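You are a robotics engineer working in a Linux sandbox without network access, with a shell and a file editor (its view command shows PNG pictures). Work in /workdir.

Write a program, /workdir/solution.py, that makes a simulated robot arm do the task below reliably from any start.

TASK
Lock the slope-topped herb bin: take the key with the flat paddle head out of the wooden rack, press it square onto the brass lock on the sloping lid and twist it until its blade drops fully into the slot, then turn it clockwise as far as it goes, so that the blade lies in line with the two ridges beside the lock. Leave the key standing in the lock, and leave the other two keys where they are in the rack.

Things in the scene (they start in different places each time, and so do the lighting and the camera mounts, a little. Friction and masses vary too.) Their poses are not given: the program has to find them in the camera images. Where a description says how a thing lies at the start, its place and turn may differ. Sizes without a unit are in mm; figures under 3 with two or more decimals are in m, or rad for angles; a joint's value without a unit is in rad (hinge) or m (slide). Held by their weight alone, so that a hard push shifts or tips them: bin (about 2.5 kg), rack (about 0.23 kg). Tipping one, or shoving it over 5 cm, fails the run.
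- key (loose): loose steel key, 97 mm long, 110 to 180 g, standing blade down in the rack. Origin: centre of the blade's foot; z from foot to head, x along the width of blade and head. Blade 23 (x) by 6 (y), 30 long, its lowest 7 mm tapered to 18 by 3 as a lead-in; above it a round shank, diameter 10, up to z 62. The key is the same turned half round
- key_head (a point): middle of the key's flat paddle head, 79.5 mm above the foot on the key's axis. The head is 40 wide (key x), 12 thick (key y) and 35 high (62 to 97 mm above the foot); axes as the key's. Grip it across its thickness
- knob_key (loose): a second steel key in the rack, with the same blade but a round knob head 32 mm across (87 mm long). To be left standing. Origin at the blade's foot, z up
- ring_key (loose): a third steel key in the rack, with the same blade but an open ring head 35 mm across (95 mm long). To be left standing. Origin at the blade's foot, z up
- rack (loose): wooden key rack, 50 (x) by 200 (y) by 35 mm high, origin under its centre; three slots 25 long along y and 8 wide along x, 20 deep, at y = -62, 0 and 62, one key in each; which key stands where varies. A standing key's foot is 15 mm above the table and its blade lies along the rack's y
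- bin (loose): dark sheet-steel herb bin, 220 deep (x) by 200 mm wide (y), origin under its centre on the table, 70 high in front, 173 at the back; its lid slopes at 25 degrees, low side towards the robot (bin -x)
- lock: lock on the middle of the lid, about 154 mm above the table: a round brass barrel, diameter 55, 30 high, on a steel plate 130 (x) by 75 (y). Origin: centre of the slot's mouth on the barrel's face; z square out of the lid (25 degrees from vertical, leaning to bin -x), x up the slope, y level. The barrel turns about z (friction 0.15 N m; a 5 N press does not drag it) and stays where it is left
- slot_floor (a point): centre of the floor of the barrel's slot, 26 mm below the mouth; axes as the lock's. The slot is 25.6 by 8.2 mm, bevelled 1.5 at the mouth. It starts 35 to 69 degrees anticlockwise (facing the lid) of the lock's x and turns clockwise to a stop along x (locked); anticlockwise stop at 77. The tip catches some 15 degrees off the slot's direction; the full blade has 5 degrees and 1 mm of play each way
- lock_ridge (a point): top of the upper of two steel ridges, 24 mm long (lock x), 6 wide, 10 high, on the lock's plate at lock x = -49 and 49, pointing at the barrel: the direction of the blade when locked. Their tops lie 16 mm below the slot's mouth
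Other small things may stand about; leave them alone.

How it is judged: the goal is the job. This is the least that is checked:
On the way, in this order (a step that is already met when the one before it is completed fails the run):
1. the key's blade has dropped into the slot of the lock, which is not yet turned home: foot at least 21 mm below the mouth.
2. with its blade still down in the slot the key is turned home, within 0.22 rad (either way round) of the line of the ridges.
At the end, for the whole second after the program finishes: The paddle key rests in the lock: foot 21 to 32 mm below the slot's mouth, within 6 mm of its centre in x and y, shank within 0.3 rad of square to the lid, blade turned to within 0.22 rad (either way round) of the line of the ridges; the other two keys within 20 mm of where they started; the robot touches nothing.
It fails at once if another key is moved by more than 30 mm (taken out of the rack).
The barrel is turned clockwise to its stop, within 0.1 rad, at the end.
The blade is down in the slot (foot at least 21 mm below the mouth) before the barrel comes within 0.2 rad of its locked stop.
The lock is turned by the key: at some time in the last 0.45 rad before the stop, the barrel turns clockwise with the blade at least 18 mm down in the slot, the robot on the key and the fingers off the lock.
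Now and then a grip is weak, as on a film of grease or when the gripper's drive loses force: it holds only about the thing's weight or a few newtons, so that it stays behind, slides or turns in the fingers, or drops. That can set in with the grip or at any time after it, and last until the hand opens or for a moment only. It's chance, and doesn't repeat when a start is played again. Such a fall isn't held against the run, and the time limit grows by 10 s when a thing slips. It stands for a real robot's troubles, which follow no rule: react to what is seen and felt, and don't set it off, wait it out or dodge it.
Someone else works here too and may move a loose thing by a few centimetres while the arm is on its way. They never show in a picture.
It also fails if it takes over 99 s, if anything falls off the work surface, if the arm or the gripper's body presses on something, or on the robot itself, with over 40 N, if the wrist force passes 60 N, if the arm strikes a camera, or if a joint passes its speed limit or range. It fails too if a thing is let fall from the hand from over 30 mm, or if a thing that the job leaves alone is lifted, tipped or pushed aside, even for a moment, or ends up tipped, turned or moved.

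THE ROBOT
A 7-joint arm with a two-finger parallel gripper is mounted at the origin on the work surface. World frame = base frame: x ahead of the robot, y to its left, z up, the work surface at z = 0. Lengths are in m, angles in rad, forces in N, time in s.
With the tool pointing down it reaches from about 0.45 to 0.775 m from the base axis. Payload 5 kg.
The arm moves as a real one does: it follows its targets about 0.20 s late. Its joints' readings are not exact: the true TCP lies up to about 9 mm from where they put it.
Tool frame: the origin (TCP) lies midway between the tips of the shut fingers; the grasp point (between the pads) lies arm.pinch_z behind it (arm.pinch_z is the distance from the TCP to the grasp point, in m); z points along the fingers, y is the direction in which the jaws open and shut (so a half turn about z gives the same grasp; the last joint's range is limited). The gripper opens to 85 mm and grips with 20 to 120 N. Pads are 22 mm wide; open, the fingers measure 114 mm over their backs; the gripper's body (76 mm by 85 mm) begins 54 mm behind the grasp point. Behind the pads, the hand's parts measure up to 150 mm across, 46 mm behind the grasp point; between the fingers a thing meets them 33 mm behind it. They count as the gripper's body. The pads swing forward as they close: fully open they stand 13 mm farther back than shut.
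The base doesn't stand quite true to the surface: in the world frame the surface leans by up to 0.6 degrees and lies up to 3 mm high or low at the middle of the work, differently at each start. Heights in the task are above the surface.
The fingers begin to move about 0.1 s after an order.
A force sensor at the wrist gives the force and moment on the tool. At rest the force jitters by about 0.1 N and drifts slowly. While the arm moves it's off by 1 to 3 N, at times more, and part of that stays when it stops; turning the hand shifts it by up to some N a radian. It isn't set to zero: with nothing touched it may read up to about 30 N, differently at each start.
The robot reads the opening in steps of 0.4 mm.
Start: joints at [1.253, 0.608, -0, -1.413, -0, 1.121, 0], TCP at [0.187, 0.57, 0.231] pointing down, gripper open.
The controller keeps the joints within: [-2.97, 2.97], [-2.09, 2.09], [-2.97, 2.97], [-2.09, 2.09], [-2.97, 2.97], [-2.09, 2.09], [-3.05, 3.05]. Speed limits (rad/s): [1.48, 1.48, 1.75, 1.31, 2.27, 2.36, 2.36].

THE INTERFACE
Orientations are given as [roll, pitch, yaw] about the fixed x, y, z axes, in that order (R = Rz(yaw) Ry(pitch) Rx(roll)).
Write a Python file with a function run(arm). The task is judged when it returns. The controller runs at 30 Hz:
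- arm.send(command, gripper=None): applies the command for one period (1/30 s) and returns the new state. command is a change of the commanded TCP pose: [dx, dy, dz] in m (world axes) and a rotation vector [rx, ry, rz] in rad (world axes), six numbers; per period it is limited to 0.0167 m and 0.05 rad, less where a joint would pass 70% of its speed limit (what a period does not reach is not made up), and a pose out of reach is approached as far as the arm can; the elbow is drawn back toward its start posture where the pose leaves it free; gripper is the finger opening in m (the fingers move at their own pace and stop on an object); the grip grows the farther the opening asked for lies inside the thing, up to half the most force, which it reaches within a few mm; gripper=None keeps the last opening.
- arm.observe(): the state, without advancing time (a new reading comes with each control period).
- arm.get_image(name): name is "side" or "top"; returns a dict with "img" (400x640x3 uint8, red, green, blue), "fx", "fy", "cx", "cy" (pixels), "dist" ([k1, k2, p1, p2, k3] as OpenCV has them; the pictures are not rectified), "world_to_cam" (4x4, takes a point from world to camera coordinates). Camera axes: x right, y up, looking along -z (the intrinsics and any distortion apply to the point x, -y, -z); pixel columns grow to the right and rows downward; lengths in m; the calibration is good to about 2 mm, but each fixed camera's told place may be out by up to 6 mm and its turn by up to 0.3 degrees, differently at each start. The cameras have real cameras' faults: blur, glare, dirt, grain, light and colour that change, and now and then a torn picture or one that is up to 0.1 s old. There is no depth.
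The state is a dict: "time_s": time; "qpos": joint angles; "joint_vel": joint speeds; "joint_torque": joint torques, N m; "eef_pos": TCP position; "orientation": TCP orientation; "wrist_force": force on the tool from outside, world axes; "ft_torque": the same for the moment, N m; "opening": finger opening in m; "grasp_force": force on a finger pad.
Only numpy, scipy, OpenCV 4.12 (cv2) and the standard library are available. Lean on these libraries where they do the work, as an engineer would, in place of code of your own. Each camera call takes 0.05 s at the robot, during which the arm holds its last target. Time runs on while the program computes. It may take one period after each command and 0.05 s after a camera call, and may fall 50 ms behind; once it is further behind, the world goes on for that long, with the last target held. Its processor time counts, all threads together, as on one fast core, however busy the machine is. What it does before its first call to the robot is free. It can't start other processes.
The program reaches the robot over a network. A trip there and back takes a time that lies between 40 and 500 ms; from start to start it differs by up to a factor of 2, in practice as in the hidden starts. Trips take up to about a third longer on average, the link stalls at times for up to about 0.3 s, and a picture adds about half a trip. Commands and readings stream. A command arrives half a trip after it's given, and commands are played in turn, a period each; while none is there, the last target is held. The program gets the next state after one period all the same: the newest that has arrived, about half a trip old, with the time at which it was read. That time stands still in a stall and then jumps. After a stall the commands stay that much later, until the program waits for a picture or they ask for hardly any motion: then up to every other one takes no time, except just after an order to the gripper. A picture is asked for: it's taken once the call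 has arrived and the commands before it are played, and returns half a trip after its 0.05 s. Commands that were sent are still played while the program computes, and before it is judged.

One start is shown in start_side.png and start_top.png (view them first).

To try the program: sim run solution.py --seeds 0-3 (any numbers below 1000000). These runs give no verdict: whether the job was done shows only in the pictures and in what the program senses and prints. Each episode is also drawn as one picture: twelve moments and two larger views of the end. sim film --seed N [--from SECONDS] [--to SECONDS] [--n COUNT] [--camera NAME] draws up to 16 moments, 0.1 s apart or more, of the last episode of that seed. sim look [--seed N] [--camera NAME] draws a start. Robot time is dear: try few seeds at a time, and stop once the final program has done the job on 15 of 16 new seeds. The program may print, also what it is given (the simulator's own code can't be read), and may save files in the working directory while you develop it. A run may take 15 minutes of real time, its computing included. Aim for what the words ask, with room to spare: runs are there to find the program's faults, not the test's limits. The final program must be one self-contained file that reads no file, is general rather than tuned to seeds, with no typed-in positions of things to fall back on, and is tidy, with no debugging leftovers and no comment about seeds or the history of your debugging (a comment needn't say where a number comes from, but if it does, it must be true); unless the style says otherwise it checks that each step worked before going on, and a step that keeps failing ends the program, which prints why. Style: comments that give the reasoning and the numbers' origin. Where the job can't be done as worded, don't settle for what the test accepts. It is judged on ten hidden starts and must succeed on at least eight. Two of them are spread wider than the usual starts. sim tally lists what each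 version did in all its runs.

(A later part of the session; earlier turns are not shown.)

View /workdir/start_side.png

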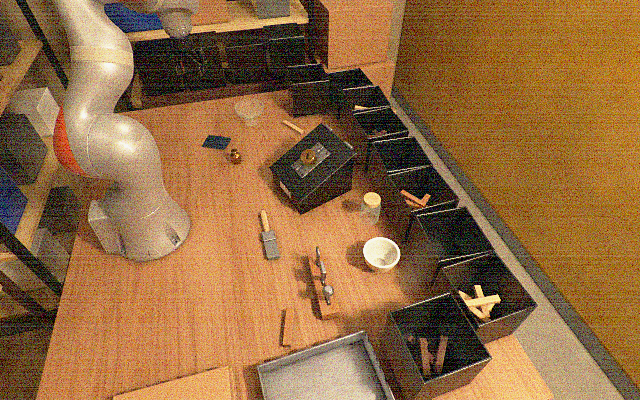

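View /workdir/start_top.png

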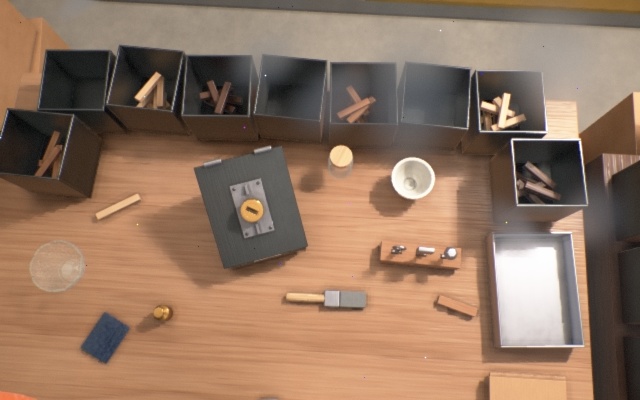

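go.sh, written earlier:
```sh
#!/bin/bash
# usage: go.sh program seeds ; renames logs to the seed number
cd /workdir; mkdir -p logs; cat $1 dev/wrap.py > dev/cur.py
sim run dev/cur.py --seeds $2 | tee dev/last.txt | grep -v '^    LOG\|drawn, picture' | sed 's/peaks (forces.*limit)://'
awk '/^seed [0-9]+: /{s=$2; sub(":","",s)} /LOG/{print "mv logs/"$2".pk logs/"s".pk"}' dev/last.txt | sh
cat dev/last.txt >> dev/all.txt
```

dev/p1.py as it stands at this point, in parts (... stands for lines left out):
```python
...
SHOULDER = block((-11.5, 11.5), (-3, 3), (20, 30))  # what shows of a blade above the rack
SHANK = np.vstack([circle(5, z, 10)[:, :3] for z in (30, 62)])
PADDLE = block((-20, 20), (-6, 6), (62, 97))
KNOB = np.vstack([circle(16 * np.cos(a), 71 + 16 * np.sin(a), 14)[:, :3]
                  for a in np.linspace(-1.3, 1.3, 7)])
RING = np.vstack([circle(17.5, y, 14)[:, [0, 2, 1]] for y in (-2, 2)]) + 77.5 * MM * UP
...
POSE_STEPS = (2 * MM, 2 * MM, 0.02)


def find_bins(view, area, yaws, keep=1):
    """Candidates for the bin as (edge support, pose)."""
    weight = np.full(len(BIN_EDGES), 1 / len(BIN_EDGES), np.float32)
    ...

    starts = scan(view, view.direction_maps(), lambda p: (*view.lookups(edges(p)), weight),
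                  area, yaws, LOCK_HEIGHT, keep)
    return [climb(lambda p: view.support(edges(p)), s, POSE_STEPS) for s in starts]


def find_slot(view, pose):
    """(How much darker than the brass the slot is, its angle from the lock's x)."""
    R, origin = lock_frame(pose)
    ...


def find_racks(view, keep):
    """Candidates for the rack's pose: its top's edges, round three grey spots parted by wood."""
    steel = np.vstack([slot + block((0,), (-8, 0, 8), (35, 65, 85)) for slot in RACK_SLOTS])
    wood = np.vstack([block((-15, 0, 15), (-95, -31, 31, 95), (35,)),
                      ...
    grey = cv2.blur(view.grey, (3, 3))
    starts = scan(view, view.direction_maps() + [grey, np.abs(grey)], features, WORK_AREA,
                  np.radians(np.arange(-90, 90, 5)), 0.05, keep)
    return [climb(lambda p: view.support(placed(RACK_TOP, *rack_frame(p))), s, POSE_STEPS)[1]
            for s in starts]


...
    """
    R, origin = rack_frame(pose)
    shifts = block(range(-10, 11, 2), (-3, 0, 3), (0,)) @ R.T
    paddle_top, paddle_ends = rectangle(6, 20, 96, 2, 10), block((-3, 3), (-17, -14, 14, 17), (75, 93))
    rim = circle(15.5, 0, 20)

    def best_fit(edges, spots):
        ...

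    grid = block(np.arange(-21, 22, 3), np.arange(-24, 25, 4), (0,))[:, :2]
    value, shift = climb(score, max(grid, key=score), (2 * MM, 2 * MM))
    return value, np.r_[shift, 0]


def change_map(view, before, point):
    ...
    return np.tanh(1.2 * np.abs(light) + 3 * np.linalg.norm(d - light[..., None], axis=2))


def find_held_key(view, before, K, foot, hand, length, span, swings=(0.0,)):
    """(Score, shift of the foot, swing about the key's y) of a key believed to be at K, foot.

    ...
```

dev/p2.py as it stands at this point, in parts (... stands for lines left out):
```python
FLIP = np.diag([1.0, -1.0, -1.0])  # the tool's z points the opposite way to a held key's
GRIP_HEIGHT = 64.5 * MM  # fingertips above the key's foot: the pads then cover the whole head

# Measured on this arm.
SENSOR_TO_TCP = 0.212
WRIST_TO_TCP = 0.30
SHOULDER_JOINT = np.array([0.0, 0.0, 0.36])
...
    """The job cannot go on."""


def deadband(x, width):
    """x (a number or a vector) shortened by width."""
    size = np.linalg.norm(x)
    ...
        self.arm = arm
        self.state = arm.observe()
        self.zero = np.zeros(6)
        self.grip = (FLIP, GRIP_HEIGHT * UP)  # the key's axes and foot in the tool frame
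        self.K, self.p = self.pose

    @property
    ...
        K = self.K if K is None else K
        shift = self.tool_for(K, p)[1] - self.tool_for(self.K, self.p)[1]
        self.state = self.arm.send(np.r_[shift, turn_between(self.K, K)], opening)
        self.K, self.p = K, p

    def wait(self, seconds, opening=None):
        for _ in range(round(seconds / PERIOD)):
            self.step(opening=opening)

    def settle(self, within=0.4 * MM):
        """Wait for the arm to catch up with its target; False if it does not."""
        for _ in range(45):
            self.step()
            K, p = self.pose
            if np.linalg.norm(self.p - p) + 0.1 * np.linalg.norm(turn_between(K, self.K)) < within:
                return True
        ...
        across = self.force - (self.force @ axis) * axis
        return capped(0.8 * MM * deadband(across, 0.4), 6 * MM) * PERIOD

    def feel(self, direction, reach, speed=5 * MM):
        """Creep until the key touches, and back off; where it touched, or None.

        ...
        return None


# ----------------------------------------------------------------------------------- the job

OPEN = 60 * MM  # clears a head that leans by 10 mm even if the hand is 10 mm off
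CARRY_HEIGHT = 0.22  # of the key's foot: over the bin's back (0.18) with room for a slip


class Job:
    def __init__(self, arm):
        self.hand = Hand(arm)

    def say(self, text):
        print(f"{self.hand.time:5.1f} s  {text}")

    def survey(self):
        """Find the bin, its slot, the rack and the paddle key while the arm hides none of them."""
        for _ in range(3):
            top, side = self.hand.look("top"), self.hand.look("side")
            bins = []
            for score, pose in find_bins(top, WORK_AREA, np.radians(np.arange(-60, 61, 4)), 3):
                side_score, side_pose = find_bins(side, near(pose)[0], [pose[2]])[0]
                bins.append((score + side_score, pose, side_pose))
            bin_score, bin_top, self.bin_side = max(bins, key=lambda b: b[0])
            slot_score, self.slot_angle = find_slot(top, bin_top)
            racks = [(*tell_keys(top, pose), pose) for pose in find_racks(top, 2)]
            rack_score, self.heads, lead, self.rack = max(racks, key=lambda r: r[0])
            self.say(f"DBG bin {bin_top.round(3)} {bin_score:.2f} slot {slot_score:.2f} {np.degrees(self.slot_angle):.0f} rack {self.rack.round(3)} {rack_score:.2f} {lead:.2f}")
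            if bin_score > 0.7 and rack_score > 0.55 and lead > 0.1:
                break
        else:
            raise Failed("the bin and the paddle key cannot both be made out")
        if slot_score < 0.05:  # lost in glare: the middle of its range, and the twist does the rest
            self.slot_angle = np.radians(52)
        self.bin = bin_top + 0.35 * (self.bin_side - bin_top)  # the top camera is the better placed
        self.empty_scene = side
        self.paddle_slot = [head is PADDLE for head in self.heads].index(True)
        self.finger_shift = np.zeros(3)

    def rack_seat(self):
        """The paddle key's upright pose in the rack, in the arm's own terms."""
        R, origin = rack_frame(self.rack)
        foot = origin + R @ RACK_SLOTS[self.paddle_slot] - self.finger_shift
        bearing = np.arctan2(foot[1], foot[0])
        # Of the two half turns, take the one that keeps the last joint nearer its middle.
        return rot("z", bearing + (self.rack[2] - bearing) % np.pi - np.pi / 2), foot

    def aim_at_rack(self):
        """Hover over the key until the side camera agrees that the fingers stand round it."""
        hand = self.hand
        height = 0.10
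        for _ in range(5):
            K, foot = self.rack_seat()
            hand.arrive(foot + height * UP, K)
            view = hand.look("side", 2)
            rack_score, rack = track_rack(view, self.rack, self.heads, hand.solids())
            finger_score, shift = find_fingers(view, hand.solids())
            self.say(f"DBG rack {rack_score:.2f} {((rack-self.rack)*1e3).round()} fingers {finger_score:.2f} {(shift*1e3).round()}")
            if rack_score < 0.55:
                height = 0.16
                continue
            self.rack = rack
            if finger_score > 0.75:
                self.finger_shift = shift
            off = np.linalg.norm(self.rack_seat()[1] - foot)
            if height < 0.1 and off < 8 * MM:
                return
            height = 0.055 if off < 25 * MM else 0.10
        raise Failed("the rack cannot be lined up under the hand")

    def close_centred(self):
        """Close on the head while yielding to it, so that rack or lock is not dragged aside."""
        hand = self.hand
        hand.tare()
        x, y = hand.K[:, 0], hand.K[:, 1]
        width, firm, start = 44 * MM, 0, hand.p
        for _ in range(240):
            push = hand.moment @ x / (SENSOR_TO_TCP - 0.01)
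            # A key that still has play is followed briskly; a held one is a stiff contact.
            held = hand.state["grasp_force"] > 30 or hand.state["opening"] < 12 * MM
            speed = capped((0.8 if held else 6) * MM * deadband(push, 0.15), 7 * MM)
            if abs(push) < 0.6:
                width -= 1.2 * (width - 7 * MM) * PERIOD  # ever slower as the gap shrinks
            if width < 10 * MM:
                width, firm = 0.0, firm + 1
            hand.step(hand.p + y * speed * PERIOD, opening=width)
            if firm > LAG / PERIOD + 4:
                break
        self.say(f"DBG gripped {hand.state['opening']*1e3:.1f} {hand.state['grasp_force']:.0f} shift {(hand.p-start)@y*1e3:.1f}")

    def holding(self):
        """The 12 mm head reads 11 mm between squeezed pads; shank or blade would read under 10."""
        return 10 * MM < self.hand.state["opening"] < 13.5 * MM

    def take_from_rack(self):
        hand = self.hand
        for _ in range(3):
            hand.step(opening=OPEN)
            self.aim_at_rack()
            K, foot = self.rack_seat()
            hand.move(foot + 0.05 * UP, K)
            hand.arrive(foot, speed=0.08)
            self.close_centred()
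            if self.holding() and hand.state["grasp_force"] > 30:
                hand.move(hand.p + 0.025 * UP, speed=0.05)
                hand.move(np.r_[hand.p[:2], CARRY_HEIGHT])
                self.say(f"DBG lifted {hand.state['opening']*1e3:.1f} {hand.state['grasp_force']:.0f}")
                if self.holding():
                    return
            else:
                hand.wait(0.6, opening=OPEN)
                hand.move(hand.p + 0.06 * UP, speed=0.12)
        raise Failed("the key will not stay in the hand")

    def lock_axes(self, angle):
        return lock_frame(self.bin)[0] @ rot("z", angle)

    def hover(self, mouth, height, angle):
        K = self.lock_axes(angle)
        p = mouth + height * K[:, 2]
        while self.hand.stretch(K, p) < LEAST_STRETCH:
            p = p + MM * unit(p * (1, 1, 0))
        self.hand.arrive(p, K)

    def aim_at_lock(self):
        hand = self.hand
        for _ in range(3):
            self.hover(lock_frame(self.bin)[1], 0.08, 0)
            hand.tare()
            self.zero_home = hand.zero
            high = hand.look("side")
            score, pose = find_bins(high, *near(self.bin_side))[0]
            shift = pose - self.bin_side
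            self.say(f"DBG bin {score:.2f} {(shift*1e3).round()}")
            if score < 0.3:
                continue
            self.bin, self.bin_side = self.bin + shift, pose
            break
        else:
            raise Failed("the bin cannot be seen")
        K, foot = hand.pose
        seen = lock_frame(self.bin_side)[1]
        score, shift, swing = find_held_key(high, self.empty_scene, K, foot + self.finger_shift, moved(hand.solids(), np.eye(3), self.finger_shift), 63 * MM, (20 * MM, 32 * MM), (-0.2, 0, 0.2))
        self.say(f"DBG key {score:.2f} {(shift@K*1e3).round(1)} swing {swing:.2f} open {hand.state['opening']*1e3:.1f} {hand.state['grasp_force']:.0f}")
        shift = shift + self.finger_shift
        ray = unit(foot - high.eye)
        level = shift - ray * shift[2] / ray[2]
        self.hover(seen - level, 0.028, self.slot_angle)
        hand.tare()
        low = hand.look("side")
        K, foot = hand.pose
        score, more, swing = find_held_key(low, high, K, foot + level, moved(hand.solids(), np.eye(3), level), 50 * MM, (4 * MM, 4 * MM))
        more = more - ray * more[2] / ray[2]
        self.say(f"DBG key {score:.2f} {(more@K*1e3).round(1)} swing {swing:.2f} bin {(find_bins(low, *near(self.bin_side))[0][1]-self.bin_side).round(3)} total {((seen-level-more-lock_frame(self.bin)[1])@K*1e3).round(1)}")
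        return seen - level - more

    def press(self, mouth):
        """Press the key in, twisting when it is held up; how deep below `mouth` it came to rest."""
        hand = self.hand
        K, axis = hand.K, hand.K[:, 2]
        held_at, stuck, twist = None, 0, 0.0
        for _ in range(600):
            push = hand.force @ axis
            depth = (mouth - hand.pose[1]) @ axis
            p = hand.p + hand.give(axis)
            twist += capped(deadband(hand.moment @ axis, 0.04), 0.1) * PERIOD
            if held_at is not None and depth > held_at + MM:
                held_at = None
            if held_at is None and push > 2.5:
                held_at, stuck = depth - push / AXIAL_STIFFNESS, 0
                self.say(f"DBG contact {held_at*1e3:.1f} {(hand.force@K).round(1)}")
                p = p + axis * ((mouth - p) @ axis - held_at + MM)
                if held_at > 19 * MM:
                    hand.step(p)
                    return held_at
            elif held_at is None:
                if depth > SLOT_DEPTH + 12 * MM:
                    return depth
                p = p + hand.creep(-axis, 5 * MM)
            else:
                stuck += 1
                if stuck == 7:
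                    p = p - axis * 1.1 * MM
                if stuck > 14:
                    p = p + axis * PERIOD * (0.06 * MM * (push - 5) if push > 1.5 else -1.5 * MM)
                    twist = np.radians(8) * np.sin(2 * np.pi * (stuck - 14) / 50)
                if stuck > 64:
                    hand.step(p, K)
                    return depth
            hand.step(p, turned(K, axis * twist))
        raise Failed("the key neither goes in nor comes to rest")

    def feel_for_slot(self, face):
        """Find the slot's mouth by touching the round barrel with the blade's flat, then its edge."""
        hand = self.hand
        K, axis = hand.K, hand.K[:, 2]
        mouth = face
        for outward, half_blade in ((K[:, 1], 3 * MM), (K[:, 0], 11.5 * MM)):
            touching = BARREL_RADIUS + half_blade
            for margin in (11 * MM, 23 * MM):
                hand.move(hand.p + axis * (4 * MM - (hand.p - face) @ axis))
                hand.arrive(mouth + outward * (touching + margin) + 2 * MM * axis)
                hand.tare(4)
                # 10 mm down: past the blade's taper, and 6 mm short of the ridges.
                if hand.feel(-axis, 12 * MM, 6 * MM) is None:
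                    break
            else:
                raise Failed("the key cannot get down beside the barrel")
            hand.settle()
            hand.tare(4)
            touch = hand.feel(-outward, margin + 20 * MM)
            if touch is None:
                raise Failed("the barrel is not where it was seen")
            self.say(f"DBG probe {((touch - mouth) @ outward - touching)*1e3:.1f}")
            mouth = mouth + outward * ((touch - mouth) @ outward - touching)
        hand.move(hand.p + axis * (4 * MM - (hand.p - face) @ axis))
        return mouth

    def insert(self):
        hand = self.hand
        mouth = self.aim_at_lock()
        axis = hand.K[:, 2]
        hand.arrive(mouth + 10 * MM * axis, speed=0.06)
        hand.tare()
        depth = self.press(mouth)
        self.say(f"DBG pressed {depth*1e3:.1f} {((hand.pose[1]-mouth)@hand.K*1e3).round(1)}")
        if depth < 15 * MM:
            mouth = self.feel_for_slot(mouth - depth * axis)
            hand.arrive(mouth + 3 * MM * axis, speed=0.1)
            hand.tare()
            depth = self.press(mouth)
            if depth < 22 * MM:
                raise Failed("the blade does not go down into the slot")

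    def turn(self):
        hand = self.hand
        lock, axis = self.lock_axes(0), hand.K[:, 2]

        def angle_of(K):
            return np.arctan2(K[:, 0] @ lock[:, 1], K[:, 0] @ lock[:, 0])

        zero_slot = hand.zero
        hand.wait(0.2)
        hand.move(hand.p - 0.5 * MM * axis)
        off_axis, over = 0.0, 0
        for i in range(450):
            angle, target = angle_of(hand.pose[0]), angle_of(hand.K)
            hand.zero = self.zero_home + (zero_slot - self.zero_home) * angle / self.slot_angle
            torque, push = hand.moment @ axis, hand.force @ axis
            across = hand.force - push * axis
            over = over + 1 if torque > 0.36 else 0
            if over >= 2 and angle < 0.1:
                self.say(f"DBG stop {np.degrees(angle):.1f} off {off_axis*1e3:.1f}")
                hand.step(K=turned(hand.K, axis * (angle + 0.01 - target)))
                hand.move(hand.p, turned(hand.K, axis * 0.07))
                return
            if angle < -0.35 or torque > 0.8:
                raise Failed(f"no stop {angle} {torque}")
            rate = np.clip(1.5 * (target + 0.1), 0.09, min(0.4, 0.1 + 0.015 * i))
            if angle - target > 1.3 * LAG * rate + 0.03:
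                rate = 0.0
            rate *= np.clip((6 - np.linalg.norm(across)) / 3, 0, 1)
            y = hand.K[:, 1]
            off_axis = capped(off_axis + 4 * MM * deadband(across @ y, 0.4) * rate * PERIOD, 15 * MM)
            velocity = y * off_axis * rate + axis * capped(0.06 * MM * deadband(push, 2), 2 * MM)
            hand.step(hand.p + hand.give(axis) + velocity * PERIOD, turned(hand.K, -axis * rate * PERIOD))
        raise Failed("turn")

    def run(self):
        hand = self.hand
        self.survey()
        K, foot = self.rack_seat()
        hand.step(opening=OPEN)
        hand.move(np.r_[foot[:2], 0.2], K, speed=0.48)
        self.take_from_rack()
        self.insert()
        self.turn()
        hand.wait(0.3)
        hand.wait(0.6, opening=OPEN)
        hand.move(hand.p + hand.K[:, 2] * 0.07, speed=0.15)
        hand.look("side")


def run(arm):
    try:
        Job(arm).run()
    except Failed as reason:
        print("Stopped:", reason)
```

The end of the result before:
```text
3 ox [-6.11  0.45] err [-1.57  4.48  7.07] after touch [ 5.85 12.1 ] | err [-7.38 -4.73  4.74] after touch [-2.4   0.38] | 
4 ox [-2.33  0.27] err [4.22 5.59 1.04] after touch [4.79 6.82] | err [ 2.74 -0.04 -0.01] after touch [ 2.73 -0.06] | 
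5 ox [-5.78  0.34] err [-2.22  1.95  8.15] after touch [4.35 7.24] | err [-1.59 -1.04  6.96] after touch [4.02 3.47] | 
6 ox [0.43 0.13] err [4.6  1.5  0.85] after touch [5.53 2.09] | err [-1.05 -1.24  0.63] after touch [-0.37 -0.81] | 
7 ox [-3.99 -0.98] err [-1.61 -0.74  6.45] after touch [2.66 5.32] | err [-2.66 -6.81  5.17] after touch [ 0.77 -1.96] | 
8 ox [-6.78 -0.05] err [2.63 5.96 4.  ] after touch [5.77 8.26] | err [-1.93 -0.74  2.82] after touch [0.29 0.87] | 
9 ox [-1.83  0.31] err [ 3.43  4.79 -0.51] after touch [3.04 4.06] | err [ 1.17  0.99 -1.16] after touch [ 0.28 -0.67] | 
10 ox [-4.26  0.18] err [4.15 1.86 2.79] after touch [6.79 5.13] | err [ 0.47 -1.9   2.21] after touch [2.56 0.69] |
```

```bash
cd /workdir; python3 - <<'E'
s=open('dev/p1.py').read()
a=s.index('def find_bins');b=s.index('def find_slot')
s=s[:a]+'''def find_bins(view, area, yaws, keep=1, guesses=()):
    """Candidates for the bin as (edge support, pose), best first."""
    weight = np.full(len(BIN_EDGES), 1 / len(BIN_EDGES), np.float32)

    def edges(pose):
        return placed(BIN_EDGES, *lock_frame(pose))

    starts = scan(view, view.direction_maps(), lambda p: (*view.lookups(edges(p)), weight),
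                  area, yaws, LOCK_HEIGHT, keep)
    fits = [climb(lambda p: view.support(edges(p)), s, POSE_STEPS) for s in [*starts, *guesses]]
    return sorted(fits, key=lambda fit: -fit[0])


'''+s[b:]
s=s.replace('''"""Candidates for the rack's pose: its top's edges, round three grey spots parted by wood."""''','''"""Candidates for the rack as (edge support, pose): its top, round three spots of steel."""''')
s=s.replace("s, POSE_STEPS)[1]\n            for s in starts]","s, POSE_STEPS)\n            for s in starts]")
s=s.replace('''    paddle_top, paddle_ends = rectangle(6, 20, 96, 2, 10), block((-3, 3), (-17, -14, 14, 17), (75, 93))
''','''    paddle_top = rectangle(6, 20, 96, 2, 10)
    paddle_ends = block((-3, 3), (-17, -14, 14, 17), (75, 93))
''')
s=s.replace("return value, np.r_[shift, 0]\n","return value, np.r_[shift, 0.0]\n")
s=s[:s.index('def find_held_key')]+'''def find_key(view, before, K, foot, hand, part, span, swings=()):
    """(Score, shift of the foot, swing about the key's y) of a key believed to be at K, foot.

    The key is matched between the two heights in `part`, by its edges and by the change from
    the picture `before`.  One camera gives no depth, so the shift is sought only across the
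    picture and along the key, within `span` of each.  A swing is fitted if `swings` are given.
    """
    edges = relative(view.outline(moved([BLADE, SHANK, PADDLE], K, foot), hand, 1.0), K, foot)
    edges = edges[(edges[:, 2] >= part[0] - MM) & (edges[:, 2] < part[1])]
    if len(edges) < 8:
        return 0.0, np.zeros(3), 0.0
    axes = np.c_[unit(np.cross(foot - view.eye, K[:, 2])), K[:, 2]]
    change = change_map(view, before, foot)

    def pose(q):
        swung = K @ rot("y", q[2]) if swings else K
        return swung, foot + axes @ q[:2] + (K - swung) @ HEAD_CENTRE  # it swings about the pads

    def score(q):
        at = placed(edges, *pose(q))
        return view.support(at) - 0.3 * before.support(at) + view.steps(change, at).mean()

    across, along = (np.arange(-half, half + MM, 4 * MM) for half in span)
    grid = np.array(list(itertools.product(across, along, swings or [0.0])))
    value, q = climb(score, max(grid, key=score), (2 * MM, 2 * MM, 0.03))
    return value, pose(q)[1] - foot, q[2] if swings else 0.0

'''
s=s.replace("KNOB = np.vstack","HEAD_CENTRE = 79.5 * MM * UP\nKNOB = np.vstack")
open('dev/p1.py','w').write(s)

s=open('dev/p2.py').read()
s=s[:s.index('# ----------------------------------------------------------------------------------- the job')]
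s=s.replace('''def deadband''','''class Slipped(Exception):
    """The key has left the pads."""


class Missed(Exception):
    """This try at the lock came to nothing, but the key is still in the hand."""


def deadband''')
s=s.replace('''        self.grip = (FLIP, GRIP_HEIGHT * UP)  # the key's axes and foot in the tool frame
''','''        self.grip = USUAL_GRIP
        self.carrying = False
''').replace('''
# Measured on this arm.''','''USUAL_GRIP = (FLIP, GRIP_HEIGHT * UP)  # the key's axes and foot in the tool frame

# Measured on this arm.''')
s=s.replace('''        self.K, self.p = K, p

    def wait''','''        self.K, self.p = K, p
        if self.carrying and self.state["opening"] < 9.5 * MM:  # the head reads 11 mm, squeezed
            self.carrying = False
            raise Slipped

    def let_go(self, opening):
        self.carrying = False
        self.wait(LAG + 0.3, opening)
        self.set_grip(*USUAL_GRIP)

    def wait''')
s=s.replace("def feel(self, direction, reach, speed=5 * MM):","def feel(self, direction, reach, speed):")
s+='''# ----------------------------------------------------------------------------------- the job

OPEN = 70 * MM  # clears a head that leans by 10 mm even if the hand is 15 mm off
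CARRY_HEIGHT = 0.22  # of the key's foot: over the bin's back (0.18) with room for a slip
HAND_RISE = 3 * MM * UP  # at the rack the fingers stand this much higher than read, on average
PRESS_SPEED = 4 * MM  # meeting the lock at this speed peaks at 20 to 30 N before the hand is back
PROBE_SPEED = 6 * MM  # and sideways at about 4 N, under the 6 N at which the bin slides
STOP_TORQUE = 0.36  # N m: well over the barrel's friction of 0.15, and it does not turn the bin


def slide_along(ray, normal, distance):
    """The move along a line of sight that changes the height along `normal` by `distance`."""
    return ray * distance / (ray @ normal)


class Job:
    def __init__(self, arm):
        self.hand = Hand(arm)
        self.finger_shift = np.zeros(3)  # where the side camera sees the hand, less the reading
        self.mouth = None  # the slot's mouth in the arm's own terms, once it has been aimed at

    def say(self, text):
        print(f"{self.hand.time:5.1f} s  {text}")

    def survey(self):
        """Find the bin, its slot, the rack and the paddle key while the arm hides none of them."""
        for _ in range(3):
            top, side = self.hand.look("top"), self.hand.look("side")
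            bins = []
            for score, pose in find_bins(top, WORK_AREA, np.radians(np.arange(-60, 61, 4)), 4):
                side_score, side_pose = find_bins(side, near(pose)[0], [pose[2]], 1, [pose])[0]
                bins.append((score + side_score, pose, side_pose))
            bin_score, bin_top, self.bin_side = max(bins, key=lambda b: b[0])
            racks = []
            for support, pose in find_racks(top, 2):
                score, heads, lead = tell_keys(top, pose)
                racks.append((score + 3 * support, heads, lead, pose))
            rack_score, self.heads, lead, self.rack = max(racks, key=lambda r: r[0])
            self.say(f"DBG bin {bin_top.round(3)} {bin_score:.2f} rack {self.rack.round(3)} {rack_score:.2f} {lead:.2f}")
            # True finds score about 1.2, 2.5 and 0.7; the clutter makes 0.6 at best for the bin.
            if bin_score > 0.7 and rack_score > 1.3 and lead > 0.1:
                break
        else:
            raise Failed("the bin and the paddle key cannot both be made out")
        contrast, angle = find_slot(top, bin_top)
        if contrast < 0.05:  # lost in glare from above
            contrast, angle = find_slot(side, self.bin_side)
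        self.slot_angle = np.clip(angle, np.radians(35), np.radians(69))
        self.bin = bin_top + 0.35 * (self.bin_side - bin_top)  # the top camera is the better placed
        self.paddle_slot = [head is PADDLE for head in self.heads].index(True)
        self.empty_scene = side
        self.say(f"paddle key in slot {self.paddle_slot + 1} of the rack, "
                 f"lock's slot at {np.degrees(self.slot_angle):.0f} degrees")

    # ---- taking the key

    def rack_seat(self):
        """The paddle key's upright pose in the rack, in the arm's own terms."""
        R, origin = rack_frame(self.rack)
        foot = origin + R @ RACK_SLOTS[self.paddle_slot] - self.finger_shift - HAND_RISE
        bearing = np.arctan2(foot[1], foot[0])
        # Of the two half turns, take the one that keeps the last joint nearer its middle.
        return rot("z", bearing + (self.rack[2] - bearing) % np.pi - np.pi / 2), foot

    def aim_at_rack(self):
        """Hover ever lower until the side camera shows the fingers right over the key."""
        hand = self.hand
        low, high = 0.055, 0.10  # the fingertips clear the keys by 22 mm at the lower one
        height = high
        for _ in range(6):
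            K, foot = self.rack_seat()
            hand.arrive(foot + height * UP, K)
            view = hand.look("side", 2)
            solids = moved(hand.solids(), np.eye(3), HAND_RISE)
            rack_score, rack = track_rack(view, self.rack, self.heads, solids)
            finger_score, shift = find_fingers(view, solids)
            self.say(f"DBG rack {rack_score:.2f} {((rack-self.rack)*1e3).round()} fingers {finger_score:.2f} {(shift*1e3).round()}")
            if rack_score < 0.5:  # 0.65 to 1.15 when it is in plain view
                height = 0.16
                continue
            self.rack = rack
            if finger_score > 0.5:  # likewise 0.55 to 1.2
                self.finger_shift = shift
            off = np.linalg.norm(self.rack_seat()[1] - foot)
            if height == low and off < 8 * MM:
                return
            height = low if off < 25 * MM else high
        raise Failed("the rack cannot be lined up under the hand")

    def grip_head(self):
        """Close on the head, yielding so as not to drag rack or bin; True if the grip is firm."""
        hand = self.hand
        hand.tare()
        x, y = hand.K[:, 0], hand.K[:, 1]
        width, shut_for, start = 44 * MM, 0, hand.p
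        for _ in range(240):
            push = hand.moment @ x / (SENSOR_TO_TCP - 0.01)  # along y, at the pads
            # A key that still has play is followed briskly; a held one is a stiff contact.
            held = hand.state["grasp_force"] > 30 or hand.state["opening"] < 12 * MM
            speed = capped((0.8 if held else 6) * MM * deadband(push, 0.15), 7 * MM)
            if abs(push) < 0.6:  # 1.8 N at the head's height would tip the rack
                width -= 1.2 * (width - 7 * MM) * PERIOD  # ever slower as the gap shrinks
            if width < 10 * MM:
                width, shut_for = 0.0, shut_for + PERIOD
            hand.step(hand.p + y * speed * PERIOD, opening=width)
            if shut_for > LAG + 0.15 and (hand.state["grasp_force"] > 50 or shut_for > 1.2):
                break
        self.say(f"DBG gripped {hand.state['opening']*1e3:.1f} {hand.state['grasp_force']:.0f} shift {(hand.p-start)@y*1e3:.1f}")
        hand.carrying = 10 * MM < hand.state["opening"] < 13.5 * MM and hand.state["grasp_force"] > 30
        return hand.carrying

    def take_from_rack(self):
        hand = self.hand
        hand.step(opening=OPEN)
        for _ in range(3):
            self.aim_at_rack()
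            K, foot = self.rack_seat()
            hand.move(foot + 0.05 * UP, K)
            hand.arrive(foot, speed=0.08)
            if self.grip_head():
                hand.move(hand.p + 0.025 * UP, speed=0.05)  # gently, while the blade is in the rack
                hand.move(np.r_[hand.p[:2], CARRY_HEIGHT])
                self.say("key taken from the rack")
                return
            self.say("the grip is weak or empty: gripping again")
            hand.let_go(OPEN)
        raise Failed("the fingers get no firm grip on the key")

    # ---- putting it into the lock

    def lock_axes(self, angle):
        """The key's axes square on the lock, turned anticlockwise from the ridges by `angle`.

        Near the base the elbow may not fold far enough for that.  The key is then held up to
        3.5 degrees more upright, which is about half the tilt that the slot's play allows.
        """
        R, origin = lock_frame(self.bin)
        outwards = unit(np.cross(UP, origin))
        for lean in np.arange(0, 0.061, 0.01):
            K = turned(R, lean * outwards) @ rot("z", angle)
            feet = (origin + h * K[:, 2] for h in (-SLOT_DEPTH, 0.02))
            if min(self.hand.stretch(K, foot) for foot in feet) > LEAST_STRETCH:
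                break
        return K

    def hover(self, mouth, height, angle):
        """Hold the key over the lock, if need be a little farther out; look from the side."""
        K = self.lock_axes(angle)
        p = mouth + height * K[:, 2]
        while self.hand.stretch(K, p) < LEAST_STRETCH:
            p = p + MM * unit(p * (1, 1, 0))
        self.hand.arrive(p, K)
        self.hand.tare()
        view = self.hand.look("side")
        score, pose = find_bins(view, *near(self.bin_side), 1, [self.bin_side])[0]
        self.say(f"DBG bin {score:.2f} {((pose-self.bin_side)*1e3).round()}")
        if score < 0.3:  # 0.45 to 0.7 when it is in plain view
            raise Missed("the bin is not where it was")
        self.bin, self.bin_side = self.bin + pose - self.bin_side, pose
        return view

    def inspect_key(self):
        """Look at the key's flat, high over the lock, and allow for any slip in the fingers.

        Returns the picture, and where the side camera sees the key less where the arm reads it.
        """
        hand = self.hand
        for _ in range(4):
            view = self.hover(lock_frame(self.bin)[1], 0.08, 0)
            K, foot = hand.pose
            solids = moved(hand.solids(), np.eye(3), self.finger_shift)
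            score, shift, swing = find_key(view, self.empty_scene, K, foot + self.finger_shift, solids,
                                           (0, 63 * MM), (20 * MM, 32 * MM), (-0.4, -0.2, 0, 0.2, 0.4))
            self.say(f"DBG key {score:.2f} {(shift@K*1e3).round(1)} swing {swing:.2f} open {hand.state['opening']*1e3:.1f} {hand.state['grasp_force']:.0f}")
            if score < 0.4:  # 0.6 to 1.2 when it is in plain view; touch will have to do
                return view, self.finger_shift
            # Without any slip these two read up to 0.05 and about 10 mm.
            pivot = HEAD_CENTRE - rot("y", swing) @ HEAD_CENTRE
            slide = shift @ K[:, 2] - pivot[2]
            swung, slid = abs(swing) > 0.09, abs(slide) > 13 * MM
            if not (swung or slid):
                return view, self.finger_shift + shift
            self.say(f"the key has turned {np.degrees(swing):.0f} degrees and slid "
                     f"{-slide / MM:.0f} mm in the fingers: allowing for that")
            axes, place = hand.grip
            hand.set_grip(axes @ rot("y", swing * swung),
                          place + axes @ (pivot * swung + slide * slid * UP))
        raise Failed("the key keeps moving in the fingers")

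    def aim_at_lock(self):
        """Set self.mouth from the key and the lock in one picture; return the line of sight.

        Along that line the picture says nothing, so the key is taken to be as high as read.
        """
        hand = self.hand
        high, shift = self.inspect_key()
        self.zero_at_ridges = hand.zero
        ray = unit(hand.p - high.eye)
        shift = shift - slide_along(ray, UP, shift[2])
        low = self.hover(lock_frame(self.bin_side)[1] - shift, 0.02, self.slot_angle)
        K, foot = hand.pose
        score, more, _ = find_key(low, high, K, foot + shift, moved(hand.solids(), np.eye(3), shift),
                                  (0, 50 * MM), (4 * MM, 4 * MM))
        ray = unit(foot - low.eye)
        if score > 0.4:
            shift = shift + more - slide_along(ray, UP, more[2])
        self.mouth = lock_frame(self.bin_side)[1] - shift
        self.say(f"DBG key {score:.2f} {(more@K*1e3).round(1)} total {((self.mouth-lock_frame(self.bin)[1])*1e3).round(1)}")
        return ray

    def depth(self, point):
        return (self.mouth - point) @ self.hand.K[:, 2]

    def lift_to(self, height):
        hand = self.hand
        hand.move(hand.p + hand.K[:, 2] * max(height + self.depth(hand.p), 0))

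    def press(self, height):
        """Press the key square onto the lock from `height`, and twist it if it is held up.

        True if the blade is down in the slot.  If it stands on the face, False, and
        self.face_depth says how far below self.mouth the face was met.
        """
        hand = self.hand
        K, axis = hand.K, hand.K[:, 2]
        hand.arrive(self.mouth + height * axis, speed=0.1)
        hand.tare()
        held_at, held_for, twist, caught = None, 0, 0.0, 0
        for _ in range(900):
            push, torque, depth = hand.force @ axis, hand.moment @ axis, self.depth(hand.pose[1])
            p = hand.p + hand.give(axis)
            twist += capped(deadband(torque, 0.04), 0.1) * PERIOD  # the bevel lines the blade up
            if held_at is not None and depth > held_at + 1.2 * MM:
                held_at = None
            if held_at is None and push > 2:
                # The target is ahead of the arm by now: snatch it back before the force builds.
                held_at, held_for, caught = depth - push / AXIAL_STIFFNESS, 0, 0
                self.say(f"DBG contact {held_at*1e3:.1f} {(hand.force@K).round(1)}")
                p = p + axis * (self.depth(p) - held_at + MM)
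            elif held_at is None:
                if depth > SLOT_DEPTH + 12 * MM:
                    raise Missed("the key meets nothing")
                p = p + hand.creep(-axis, PRESS_SPEED)
            else:
                held_for += 1
                if held_for == 7:  # down again, for a press of a few N
                    p = p - axis * 1.1 * MM
                if held_for > 14:
                    p = p + axis * PERIOD * (0.06 * MM * (push - 5) if push > 1.5 else -2 * MM)
                    twist = 0.25 * np.sin(2 * np.pi * min(held_for - 14, 60) / 60)
                    # Only a blade in the slot feels the barrel's friction when twisted past its
                    # play; on the face the torque stays under 0.04.
                    caught += abs(torque) > 0.1
                if held_for > 80:
                    hand.step(p)
                    self.face_depth = held_at
                    self.say(f"DBG rest {depth*1e3:.1f} caught {caught}")
                    return caught > 3
            hand.step(p, turned(K, axis * twist))
        raise Missed("the key neither goes in nor comes to rest")

    def feel_for_slot(self):
        """Put self.mouth right by touching the round barrel with the blade's flat, then its edge."""
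        hand = self.hand
        K, axis = hand.K, hand.K[:, 2]
        for direction, half_blade in ((K[:, 1], 3 * MM), (K[:, 0], 11.5 * MM)):
            outward = direction * np.copysign(1, direction[:2] @ self.mouth[:2])  # away from the base
            touching = BARREL_RADIUS + half_blade
            for margin in (10 * MM, 22 * MM):
                self.lift_to(4 * MM)
                hand.arrive(self.mouth + outward * (touching + margin) + 3 * MM * axis)
                hand.tare()
                # 10 mm down: past the blade's taper, and 6 mm short of the ridges.
                if hand.feel(-axis, 13 * MM, PRESS_SPEED) is None:
                    break
            else:
                raise Missed("the key cannot get down beside the barrel")
            hand.settle()
            hand.tare()
            touch = hand.feel(-outward, margin + 20 * MM, PROBE_SPEED)
            if touch is None:
                raise Missed("the barrel is not where it was seen")
            self.say(f"DBG probe {((touch - self.mouth) @ outward - touching)*1e3:.1f}")
            self.mouth = self.mouth + outward * ((touch - self.mouth) @ outward - touching)
        self.lift_to(4 * MM)

    def try_lock(self):
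        """Aim by sight; failing that, by sight and the face's height; failing that, by touch."""
        ray = self.aim_at_lock()
        axis = self.hand.K[:, 2]
        if self.press(0.02):
            return
        # Meeting the face tells how far along the line of sight the lock really is.
        correction = slide_along(ray, axis, -self.face_depth)
        self.mouth = self.mouth + correction
        if 2 * MM < np.linalg.norm(correction) < 20 * MM:
            self.say("the key stands on the face: aiming again")
            self.lift_to(3 * MM)
            if self.press(3 * MM):
                return
            self.mouth = self.mouth - axis * self.face_depth
        self.say("the key stands on the face: feeling for the barrel")
        self.feel_for_slot()
        if not self.press(3 * MM):
            raise Missed("the blade does not enter the slot")

    def insert(self):
        for _ in range(3):
            try:
                self.try_lock()
                self.say("blade down in the slot")
                return
            except Missed as reason:
                self.say(reason)
                self.hand.move(self.hand.p + 0.04 * self.hand.K[:, 2], speed=0.08)
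        raise Failed("the key cannot be got into the lock")

    # ---- locking

    def angle_of(self, K):
        """A key's turn anticlockwise from the line of the ridges."""
        lock = lock_frame(self.bin)[0]
        return np.arctan2(K[:, 0] @ lock[:, 1], K[:, 0] @ lock[:, 0])

    def turn_to_stop(self):
        """Turn clockwise until the stop is felt where the ridges say it is; True if so."""
        hand = self.hand
        axis = hand.K[:, 2]
        hand.move(hand.p + 0.5 * MM * axis)  # off the slot's floor
        zero, first = hand.zero, max(self.angle_of(hand.K), 0.3)
        off_axis, at_stop = 0.0, 0
        for i in range(450):
            angle, target = self.angle_of(hand.pose[0]), self.angle_of(hand.K)
            hand.zero = self.zero_at_ridges + (zero - self.zero_at_ridges) * angle / first
            torque, push = hand.moment @ axis, hand.force @ axis
            across = hand.force - push * axis
            at_stop = at_stop + 1 if torque > STOP_TORQUE else 0
            # The blade's play and the pads' give let the hand run about 0.14 past the ridges.
            if at_stop >= 2 and angle < 0:
                self.say(f"DBG stop {np.degrees(angle):.1f} off {off_axis*1e3:.1f}")
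                hand.step(K=turned(hand.K, axis * (angle + 0.01 - target)))
                hand.move(hand.p, turned(hand.K, axis * 0.08))  # back within the play, into line
                return True
            if angle < -0.35 or torque > 2 * STOP_TORQUE or hand.state["opening"] > 14.5 * MM:
                break
            rate = np.clip(1.5 * (target + 0.1), 0.09, min(0.4, 0.1 + 0.015 * i))  # slow at the stop
            if angle - target > 1.3 * LAG * rate + 0.03:  # the link has stalled
                rate = 0.0
            rate *= np.clip((6 - np.linalg.norm(across)) / 3, 0, 1)
            # A key held off centre pushes sideways as it turns; learn by how much it is off.
            y = hand.K[:, 1]
            off_axis += 4 * MM * deadband(across @ y, 0.4) * rate * PERIOD
            off_axis = capped(off_axis, 15 * MM)
            velocity = y * off_axis * rate + axis * capped(0.06 * MM * deadband(push, 2), 2 * MM)
            hand.step(hand.p + hand.give(axis) + velocity * PERIOD,
                      turned(hand.K, -axis * rate * PERIOD))
        return False

    def regrip_in_lock(self):
        """Let the key rest in the slot, and take hold of it afresh."""
        hand = self.hand
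        K, foot = hand.pose
        # Fingers that were prised open have run ahead of the key by the slant of its head.
        ahead = np.arcsin(np.clip((hand.state["opening"] - 12 * MM) / (22 * MM), 0, 0.7))
        seat = foot + K[:, 2] * (self.depth(foot) - SLOT_DEPTH)
        hand.step(K=K)
        for _ in range(3):
            hand.let_go(45 * MM)
            hand.arrive(seat, self.lock_axes(max(self.angle_of(K) + ahead, 0) + 0.1), speed=0.08)
            if self.grip_head():
                return
        raise Failed("the key cannot be gripped in the lock")

    def lock_up(self):
        for _ in range(3):
            try:
                if self.turn_to_stop():
                    self.say("barrel turned to its stop")
                    return
            except Slipped:
                pass
            self.say("the turn did not end at the stop: gripping again")
            self.regrip_in_lock()
        raise Failed("the barrel cannot be turned to its stop")

    def leave_key(self):
        """Let go, back away along the key, and see that it still stands in the lock."""
        hand = self.hand
        hand.wait(0.2)
        K = hand.K
        hand.let_go(OPEN)
        hand.move(hand.p + 0.045 * K[:, 2], speed=0.15)
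        hand.arrive(hand.p + 0.05 * UP)
        foot = lock_frame(self.bin_side)[1] - SLOT_DEPTH * K[:, 2]
        score, shift, _ = find_key(hand.look("side"), self.empty_scene, self.lock_axes(0), foot, [],
                                   (30 * MM, 100 * MM), (8 * MM, 8 * MM), (-0.1, 0))
        self.say(f"DBG final {score:.2f} {(shift@K*1e3).round(1)}")
        if score < 0.3:
            raise Failed("the key was left in the lock, but the camera cannot confirm it")
        self.say("done: the key stands in the lock")

    def run(self):
        hand = self.hand
        self.survey()
        K, foot = self.rack_seat()
        hand.step(opening=OPEN)
        hand.move(np.r_[foot[:2], 0.2], K, speed=0.48)
        for _ in range(3):
            try:
                self.take_from_rack()
                self.insert()
                break
            except Slipped:
                self.say("slipped")
                hand.let_go(OPEN)
        self.lock_up()
        self.leave_key()


def run(arm):
    try:
        Job(arm).run()
    except Failed as reason:
        print("Stopped:", reason)
'''
open('dev/p2.py','w').write(s)
E
cat dev/p1.py dev/p2.py > dev/b.py; time dev/go.sh dev/b.py 11-18
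```

```text
seed 11: ran (81.22 s, 2.24 s of it while the program computed)
   {'wrist_N': 25.94, 'joint_speed': 0.43}
  printed:
      1.7 s  DBG bin [0.566 0.131 0.284] 1.28 rack [ 0.54  -0.31   0.211] 2.42 0.71
      1.7 s  paddle key in slot 2 of the rack, lock's slot at 67 degrees
      8.2 s  DBG rack 0.94 [ 9.  3. 14.] fingers 1.07 [-3. -2.  0.]
     10.0 s  DBG rack 0.94 [ 0. -0. -3.] fingers 1.11 [-3. -2.  0.]
     15.5 s  DBG gripped 11.3 59 shift 1.6
     17.2 s  key taken from the rack
     21.2 s  DBG bin 0.66 [ 0.  0. -2.]
     21.2 s  DBG key 0.47 [-8.2 -2.1 -6.5] swing 0.37 open 11.3 58
     21.2 s  the key has turned 21 degrees and slid 12 mm in the fingers: allowing for that
     23.9 s  DBG bin 0.64 [ 0. -0. -7.]
     23.9 s  DBG key 0.47 [29.3 -0.1  1.5] swing -0.37 open 11.3 58
     23.9 s  the key has turned -21 degrees and slid 4 mm in the fingers: allowing for that
     26.5 s  DBG bin 0.66 [-0.  0.  8.]
     26.5 s  DBG key 0.47 [ 1.2  0.4 -6. ] swing -0.07 open 11.3 58
     29.9 s  DBG bin 0.62 [-0.  0. -1.]
     29.9 s  DBG key 0.79 [ 0.  -0.2  6.2] total [7.3 0.6 0. ]
     37.0 s  DBG contact 3.4 [-0.   0.5  2.3]
     39.7 s  DBG rest 3.8 caught 0
     39.7 s  the key stands on the face: aiming again
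     41.8 s  DBG contact 0.4 [-0.3  0.5  5.1]
     44.6 s  DBG rest 0.7 caught 0
     44.6 s  the key stands on the face: feeling for the barrel
     52.3 s  DBG probe -2.6
     58.7 s  DBG probe 6.8
     68.0 s  DBG contact 25.9 [-0.3  0.4  2.5]
     70.7 s  DBG rest 27.0 caught 30
     70.7 s  blade down in the slot
     76.2 s  DBG stop -7.6 off -2.1
     76.4 s  barrel turned to its stop
     79.8 s  DBG final 0.69 [ 7.6  1.2 -6.3]
     79.8 s  done: the key stands in the lock
seed 12: ran (58.8 s, 1.6 s of it while the program computed)
   {'wrist_N': 13.95, 'joint_speed': 0.4}
  printed:
      1.6 s  DBG bin [ 0.581  0.195 -0.149] 1.25 rack [ 0.545 -0.121 -0.082] 2.48 0.63
      1.6 s  paddle key in slot 3 of the rack, lock's slot at 66 degrees
      8.8 s  DBG rack 1.02 [ -2.   2. -11.] fingers 0.42 [ 20. -21.   0.]
     10.5 s  DBG rack 1.01 [-0. -0. -1.] fingers 0.67 [-7. -3.  0.]
     11.9 s  DBG rack 1.04 [0. 1. 1.] fingers 0.60 [-7. -1.  0.]
     16.8 s  DBG gripped 11.3 58 shift -0.4
     18.5 s  key taken from the rack
     22.4 s  DBG bin 0.57 [-1.  1.  8.]
     22.4 s  DBG key 1.00 [3.9 0.6 0.1] swing -0.02 open 11.3 58
     25.8 s  DBG bin 0.55 [-0. -1.  1.]
     25.8 s  DBG key 1.12 [-0.6  0.7 -0.1] total [-0.1 -2.5  0. ]
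     33.0 s  DBG contact 4.3 [-0.2  0.3  4.3]
     35.7 s  DBG rest 4.6 caught 12
     35.7 s  blade down in the slot
     43.4 s  the turn did not end at the stop: gripping again
     48.7 s  DBG gripped 0.0 0 shift 0.0
     53.0 s  DBG gripped 0.0 0 shift 0.0
     57.3 s  DBG gripped 0.0 0 shift 0.0
    Stopped: the key cannot be gripped in the lock
seed 13: stopped at 109.01 s: out of time (109.01 s, 1.55 s of it while the program computed)
   {'wrist_N': 21.24, 'joint_speed': 0.39}; upsets: ['bin was moved 32 mm at 4.8 s']
  printed:
      1.3 s  DBG bin [0.579 0.133 0.047] 1.21 rack [ 0.494 -0.233 -0.337] 2.30 0.67
      1.3 s  paddle key in slot 2 of the rack, lock's slot at 67 degrees
      8.5 s  DBG rack 1.00 [-10.  -1.  12.] fingers 1.05 [-5. -4.  0.]
     10.1 s  DBG rack 0.97 [ -0.  -2. -11.] fingers 1.13 [-5. -4.  0.]
     14.6 s  DBG gripped 11.3 58 shift -0.2
     16.3 s  key taken from the rack
     20.5 s  DBG bin 0.64 [-17. -26.  -0.]
     20.5 s  DBG key 0.98 [ 1.9  0.4 -0.7] swing 0.02 open 11.3 58
     24.2 s  DBG bin 0.61 [-0. -1.  6.]
     24.2 s  DBG key 0.75 [-0.7  1.3 -1.4] total [-3.6  1.   0. ]
     32.2 s  DBG contact 7.8 [1.2 1.5 2.2]
     34.3 s  DBG contact 8.9 [-0.3 -2.5  3.5]
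     36.1 s  DBG contact 10.1 [-0.  -0.6  2.6]
     37.9 s  DBG contact 11.6 [-0.2 -0.5  3.3]
     39.8 s  DBG contact 13.1 [0.7 0.1 2.8]
     41.8 s  DBG contact 14.7 [ 0.7 -0.1  2.2]
     43.7 s  DBG contact 16.3 [-1.  -1.1  2.5]
     45.7 s  DBG contact 17.9 [-2.7 -2.3  2.9]
     47.6 s  DBG contact 19.3 [-1.2 -1.6  2.8]
     49.7 s  DBG contact 20.5 [ 2.9 -1.9  2.3]
     52.4 s  DBG rest 21.3 caught 58
     52.4 s  blade down in the slot
     52.6 s  the turn did not end at the stop: gripping again
     64.3 s  DBG gripped 15.9 29 shift -25.5
     75.4 s  DBG gripped 12.7 36 shift -27.1
     80.7 s  the turn did not end at the stop: gripping again
     90.8 s  DBG gripped 13.1 54 shift -1.7
     96.4 s  the turn did not end at the stop: gripping again
    106.5 s  DBG gripped 13.8 53 shift 1.2
seed 14: ran (59.71 s, 1.48 s of it while the program computed)
   {'wrist_N': 25.55, 'joint_speed': 0.39}
  printed:
      1.7 s  DBG bin [ 0.594  0.077 -0.097] 1.18 rack [ 0.518 -0.342 -0.519] 2.45 0.84
      1.7 s  paddle key in slot 2 of the rack, lock's slot at 61 degrees
      8.7 s  DBG rack 1.01 [  2.  -7. -26.] fingers 1.08 [-5. -6.  0.]
     10.5 s  DBG rack 0.97 [ 0.  0. -2.] fingers 1.09 [-5. -6.  0.]
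     15.8 s  DBG gripped 11.3 58 shift -0.8
     17.5 s  key taken from the rack
     21.9 s  DBG bin 0.56 [0. 0. 1.]
     21.9 s  DBG key 0.99 [-0.5 -0.1 -1.3] swing 0.00 open 11.3 58
     25.2 s  DBG bin 0.53 [-0. -1. -1.]
     25.2 s  DBG key 1.04 [ 0.7 -0.8 -2.7] total [3.2 2.2 0. ]
     32.2 s  DBG contact 3.4 [-0.1  0.2  4.9]
     35.0 s  DBG rest 3.8 caught 0
     35.0 s  the key stands on the face: aiming again
     38.9 s  DBG contact 7.5 [0.8 1.4 2.3]
     41.0 s  DBG contact 8.7 [ 0.1 -3.9  2. ]
     46.9 s  DBG contact 26.4 [-0.2  0.4  8.8]
     49.6 s  DBG rest 27.4 caught 20
     49.6 s  blade down in the slot
     53.2 s  DBG stop -8.6 off 0.3
     53.4 s  barrel turned to its stop
     58.2 s  DBG final 0.85 [ 6.1 -1.3  5.4]
     58.2 s  done: the key stands in the lock
seed 15: ran (60.62 s, 1.84 s of it while the program computed)
   {'wrist_N': 9.35, 'joint_speed': 0.46}
  printed:
      1.5 s  DBG bin [ 0.605  0.172 -0.314] 1.13 rack [ 0.489 -0.284  0.208] 2.36 0.74
      1.5 s  paddle key in slot 2 of the rack, lock's slot at 55 degrees
      8.4 s  DBG rack 1.01 [-0. -4. 12.] fingers 0.82 [-8. -2.  0.]
     10.0 s  DBG rack 1.04 [1. 0. 1.] fingers 0.83 [-8. -2.  0.]
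     15.1 s  DBG gripped 11.7 19 shift 0.1
     15.1 s  the grip is weak or empty: gripping again
     17.6 s  DBG rack 0.93 [-2. -0.  7.] fingers 0.91 [-9. -1.  0.]
     19.2 s  DBG rack 0.98 [  3.   1. -36.] fingers 0.83 [-8. -1.  0.]
     24.6 s  DBG gripped 11.0 59 shift -1.5
     26.3 s  key taken from the rack
     29.8 s  DBG bin 0.51 [0. 0. 2.]
     29.8 s  DBG key 1.09 [ 0.3  0.3 -7.5] swing 0.01 open 11.7 30
     32.8 s  DBG bin 0.46 [-0. -1.  3.]
     32.8 s  DBG key 1.13 [ 1.3 -0.9 -4.4] total [ 2.1 12.5  0. ]
     45.3 s  DBG contact 25.2 [-0.3 -0.1  4.5]
     47.5 s  DBG contact 26.3 [-0.9 -7.1  4.6]
     50.2 s  DBG rest 27.4 caught 33
     50.2 s  blade down in the slot
     54.3 s  DBG stop -8.2 off -2.0
     54.5 s  barrel turned to its stop
     59.2 s  DBG final 0.97 [ 6.8 -2.   2.1]
     59.2 s  done: the key stands in the lock
seed 16: ran (76.23 s, 1.48 s of it while the program computed)
   {'wrist_N': 19.46, 'joint_speed': 0.43}; upsets: ['bin was moved 20 mm at 4.8 s']
  printed:
      1.7 s  DBG bin [0.63  0.148 0.185] 1.30 rack [ 0.482 -0.327 -0.026] 2.51 0.64
      1.7 s  paddle key in slot 1 of the rack, lock's slot at 65 degrees
      8.4 s  DBG rack 1.02 [ 10.   3. -28.] fingers 0.91 [-3. -7.  0.]
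     10.1 s  DBG rack 1.08 [  1.  -1. -13.] fingers 1.00 [-3. -8.  0.]
     14.9 s  DBG gripped 11.3 58 shift -0.3
     16.7 s  key taken from the rack
     20.9 s  DBG bin 0.64 [ 4. 20. 18.]
     20.9 s  DBG key 0.63 [ 2.1 -0.4 -1.6] swing 0.05 open 11.3 58
     24.4 s  DBG bin 0.64 [0. 0. 6.]
     24.4 s  DBG key 0.83 [ 0.6 -1.7  3.8] total [3.4 2.3 0. ]
     31.7 s  DBG contact 4.7 [-0.   0.2  3.1]
     34.5 s  DBG rest 5.1 caught 0
     34.5 s  the key stands on the face: aiming again
     36.7 s  DBG contact 0.5 [-0.2  0.4  3.9]
     39.4 s  DBG rest 1.0 caught 0
     39.4 s  the key stands on the face: feeling for the barrel
     47.3 s  DBG probe -2.3
     53.8 s  DBG probe 5.8
     63.0 s  DBG contact 26.0 [-0.2  0.4  4.7]
     65.7 s  DBG rest 26.8 caught 34
     65.7 s  blade down in the slot
     71.2 s  DBG stop -9.0 off 0.6
     71.4 s  barrel turned to its stop
     74.8 s  DBG final 0.57 [5.1 1.4 5.1]
     74.8 s  done: the key stands in the lock
seed 17: ran (61.85 s, 1.65 s of it while the program computed)
   {'wrist_N': 28.03, 'joint_speed': 0.4}
  printed:
      1.7 s  DBG bin [ 0.591  0.138 -0.022] 1.21 rack [ 0.58  -0.341 -0.161] 2.43 0.56
      1.7 s  paddle key in slot 3 of the rack, lock's slot at 65 degrees
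      9.1 s  DBG rack 0.84 [  7.  -7. -28.] fingers 1.07 [-5. -4.  0.]
     10.9 s  DBG rack 0.91 [-2. -0. 32.] fingers 1.06 [-5. -4.  0.]
     16.2 s  DBG gripped 11.3 58 shift 0.3
     18.0 s  key taken from the rack
     22.2 s  DBG bin 0.57 [-0.  0. -1.]
     22.2 s  DBG key 0.69 [-3.4 -0.  -0.5] swing 0.04 open 11.3 58
     25.7 s  DBG bin 0.55 [0. 0. 0.]
     25.7 s  DBG key 0.98 [ 2.1 -3.4 -1. ] total [6.6 1.8 0. ]
     32.7 s  DBG contact 3.3 [ 2.9 -0.2  2.1]
     34.2 s  DBG contact 4.4 [-0.6  3.1  3.9]
     36.3 s  DBG contact 5.8 [-0.5 -4.9  2.6]
     38.3 s  DBG contact 6.8 [-0.8 -3.3  6.4]
     40.4 s  DBG contact 8.5 [-2.2 -4.5  3.2]
     46.2 s  DBG contact 25.0 [-0.1 -1.4  2.1]
     49.0 s  DBG rest 25.6 caught 37
     49.0 s  blade down in the slot
     54.9 s  DBG stop -8.8 off -1.9
     55.1 s  barrel turned to its stop
     60.4 s  DBG final 0.74 [ 3.1 -0.8  1.8]
     60.4 s  done: the key stands in the lock
seed 18: ran (80.84 s, 1.54 s of it while the program computed)
   {'wrist_N': 25.17, 'joint_speed': 0.37}; upsets: ['bin was moved 35 mm at 34.2 s']
  printed:
      1.3 s  DBG bin [0.558 0.167 0.   ] 1.23 rack [ 0.459 -0.307 -0.233] 2.05 0.39
      1.3 s  paddle key in slot 3 of the rack, lock's slot at 46 degrees
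      8.6 s  DBG rack 1.05 [-2. -4.  8.] fingers 1.00 [-4.  3.  0.]
     10.2 s  DBG rack 1.06 [-0.  0.  2.] fingers 1.08 [-5.  3.  0.]
     15.7 s  DBG gripped 11.3 58 shift 0.3
     17.4 s  key taken from the rack
     21.4 s  DBG bin 0.58 [ 0.  1. -7.]
     21.4 s  DBG key 0.71 [4.1 0.6 3.1] swing 0.01 open 11.3 58
     24.1 s  DBG bin 0.55 [ 0.  0. -4.]
     24.1 s  DBG key 0.94 [-0.4  0.3 -4. ] total [ 0.7 -1.3  0. ]
     30.4 s  DBG contact 0.7 [0.1 0.4 2.2]
     32.5 s  DBG contact 2.0 [0.8 3.7 2.4]
     36.6 s  DBG contact 13.3 [0.1 0.2 2.8]
     39.3 s  DBG rest 13.7 caught 0
     39.3 s  the key stands on the face: feeling for the barrel
     49.6 s  DBG probe 14.8
     57.2 s  DBG probe 22.2
     59.9 s  DBG contact 0.2 [0.2 0.1 2.8]
     61.4 s  DBG contact 1.4 [-0.8 -2.   2.9]
     69.0 s  DBG contact 25.9 [-0.1 -0.2  3.3]
     71.8 s  DBG rest 26.7 caught 30
     71.8 s  blade down in the slot
     76.1 s  DBG stop -7.5 off 0.7
     76.3 s  barrel turned to its stop
     79.4 s  DBG final 0.28 [0.9 1.4 3.4]
    Stopped: the key was left in the lock, but the camera cannot confirm it
8 run

real	11m56.390s
user	0m0.135s
sys	0m0.195s
```

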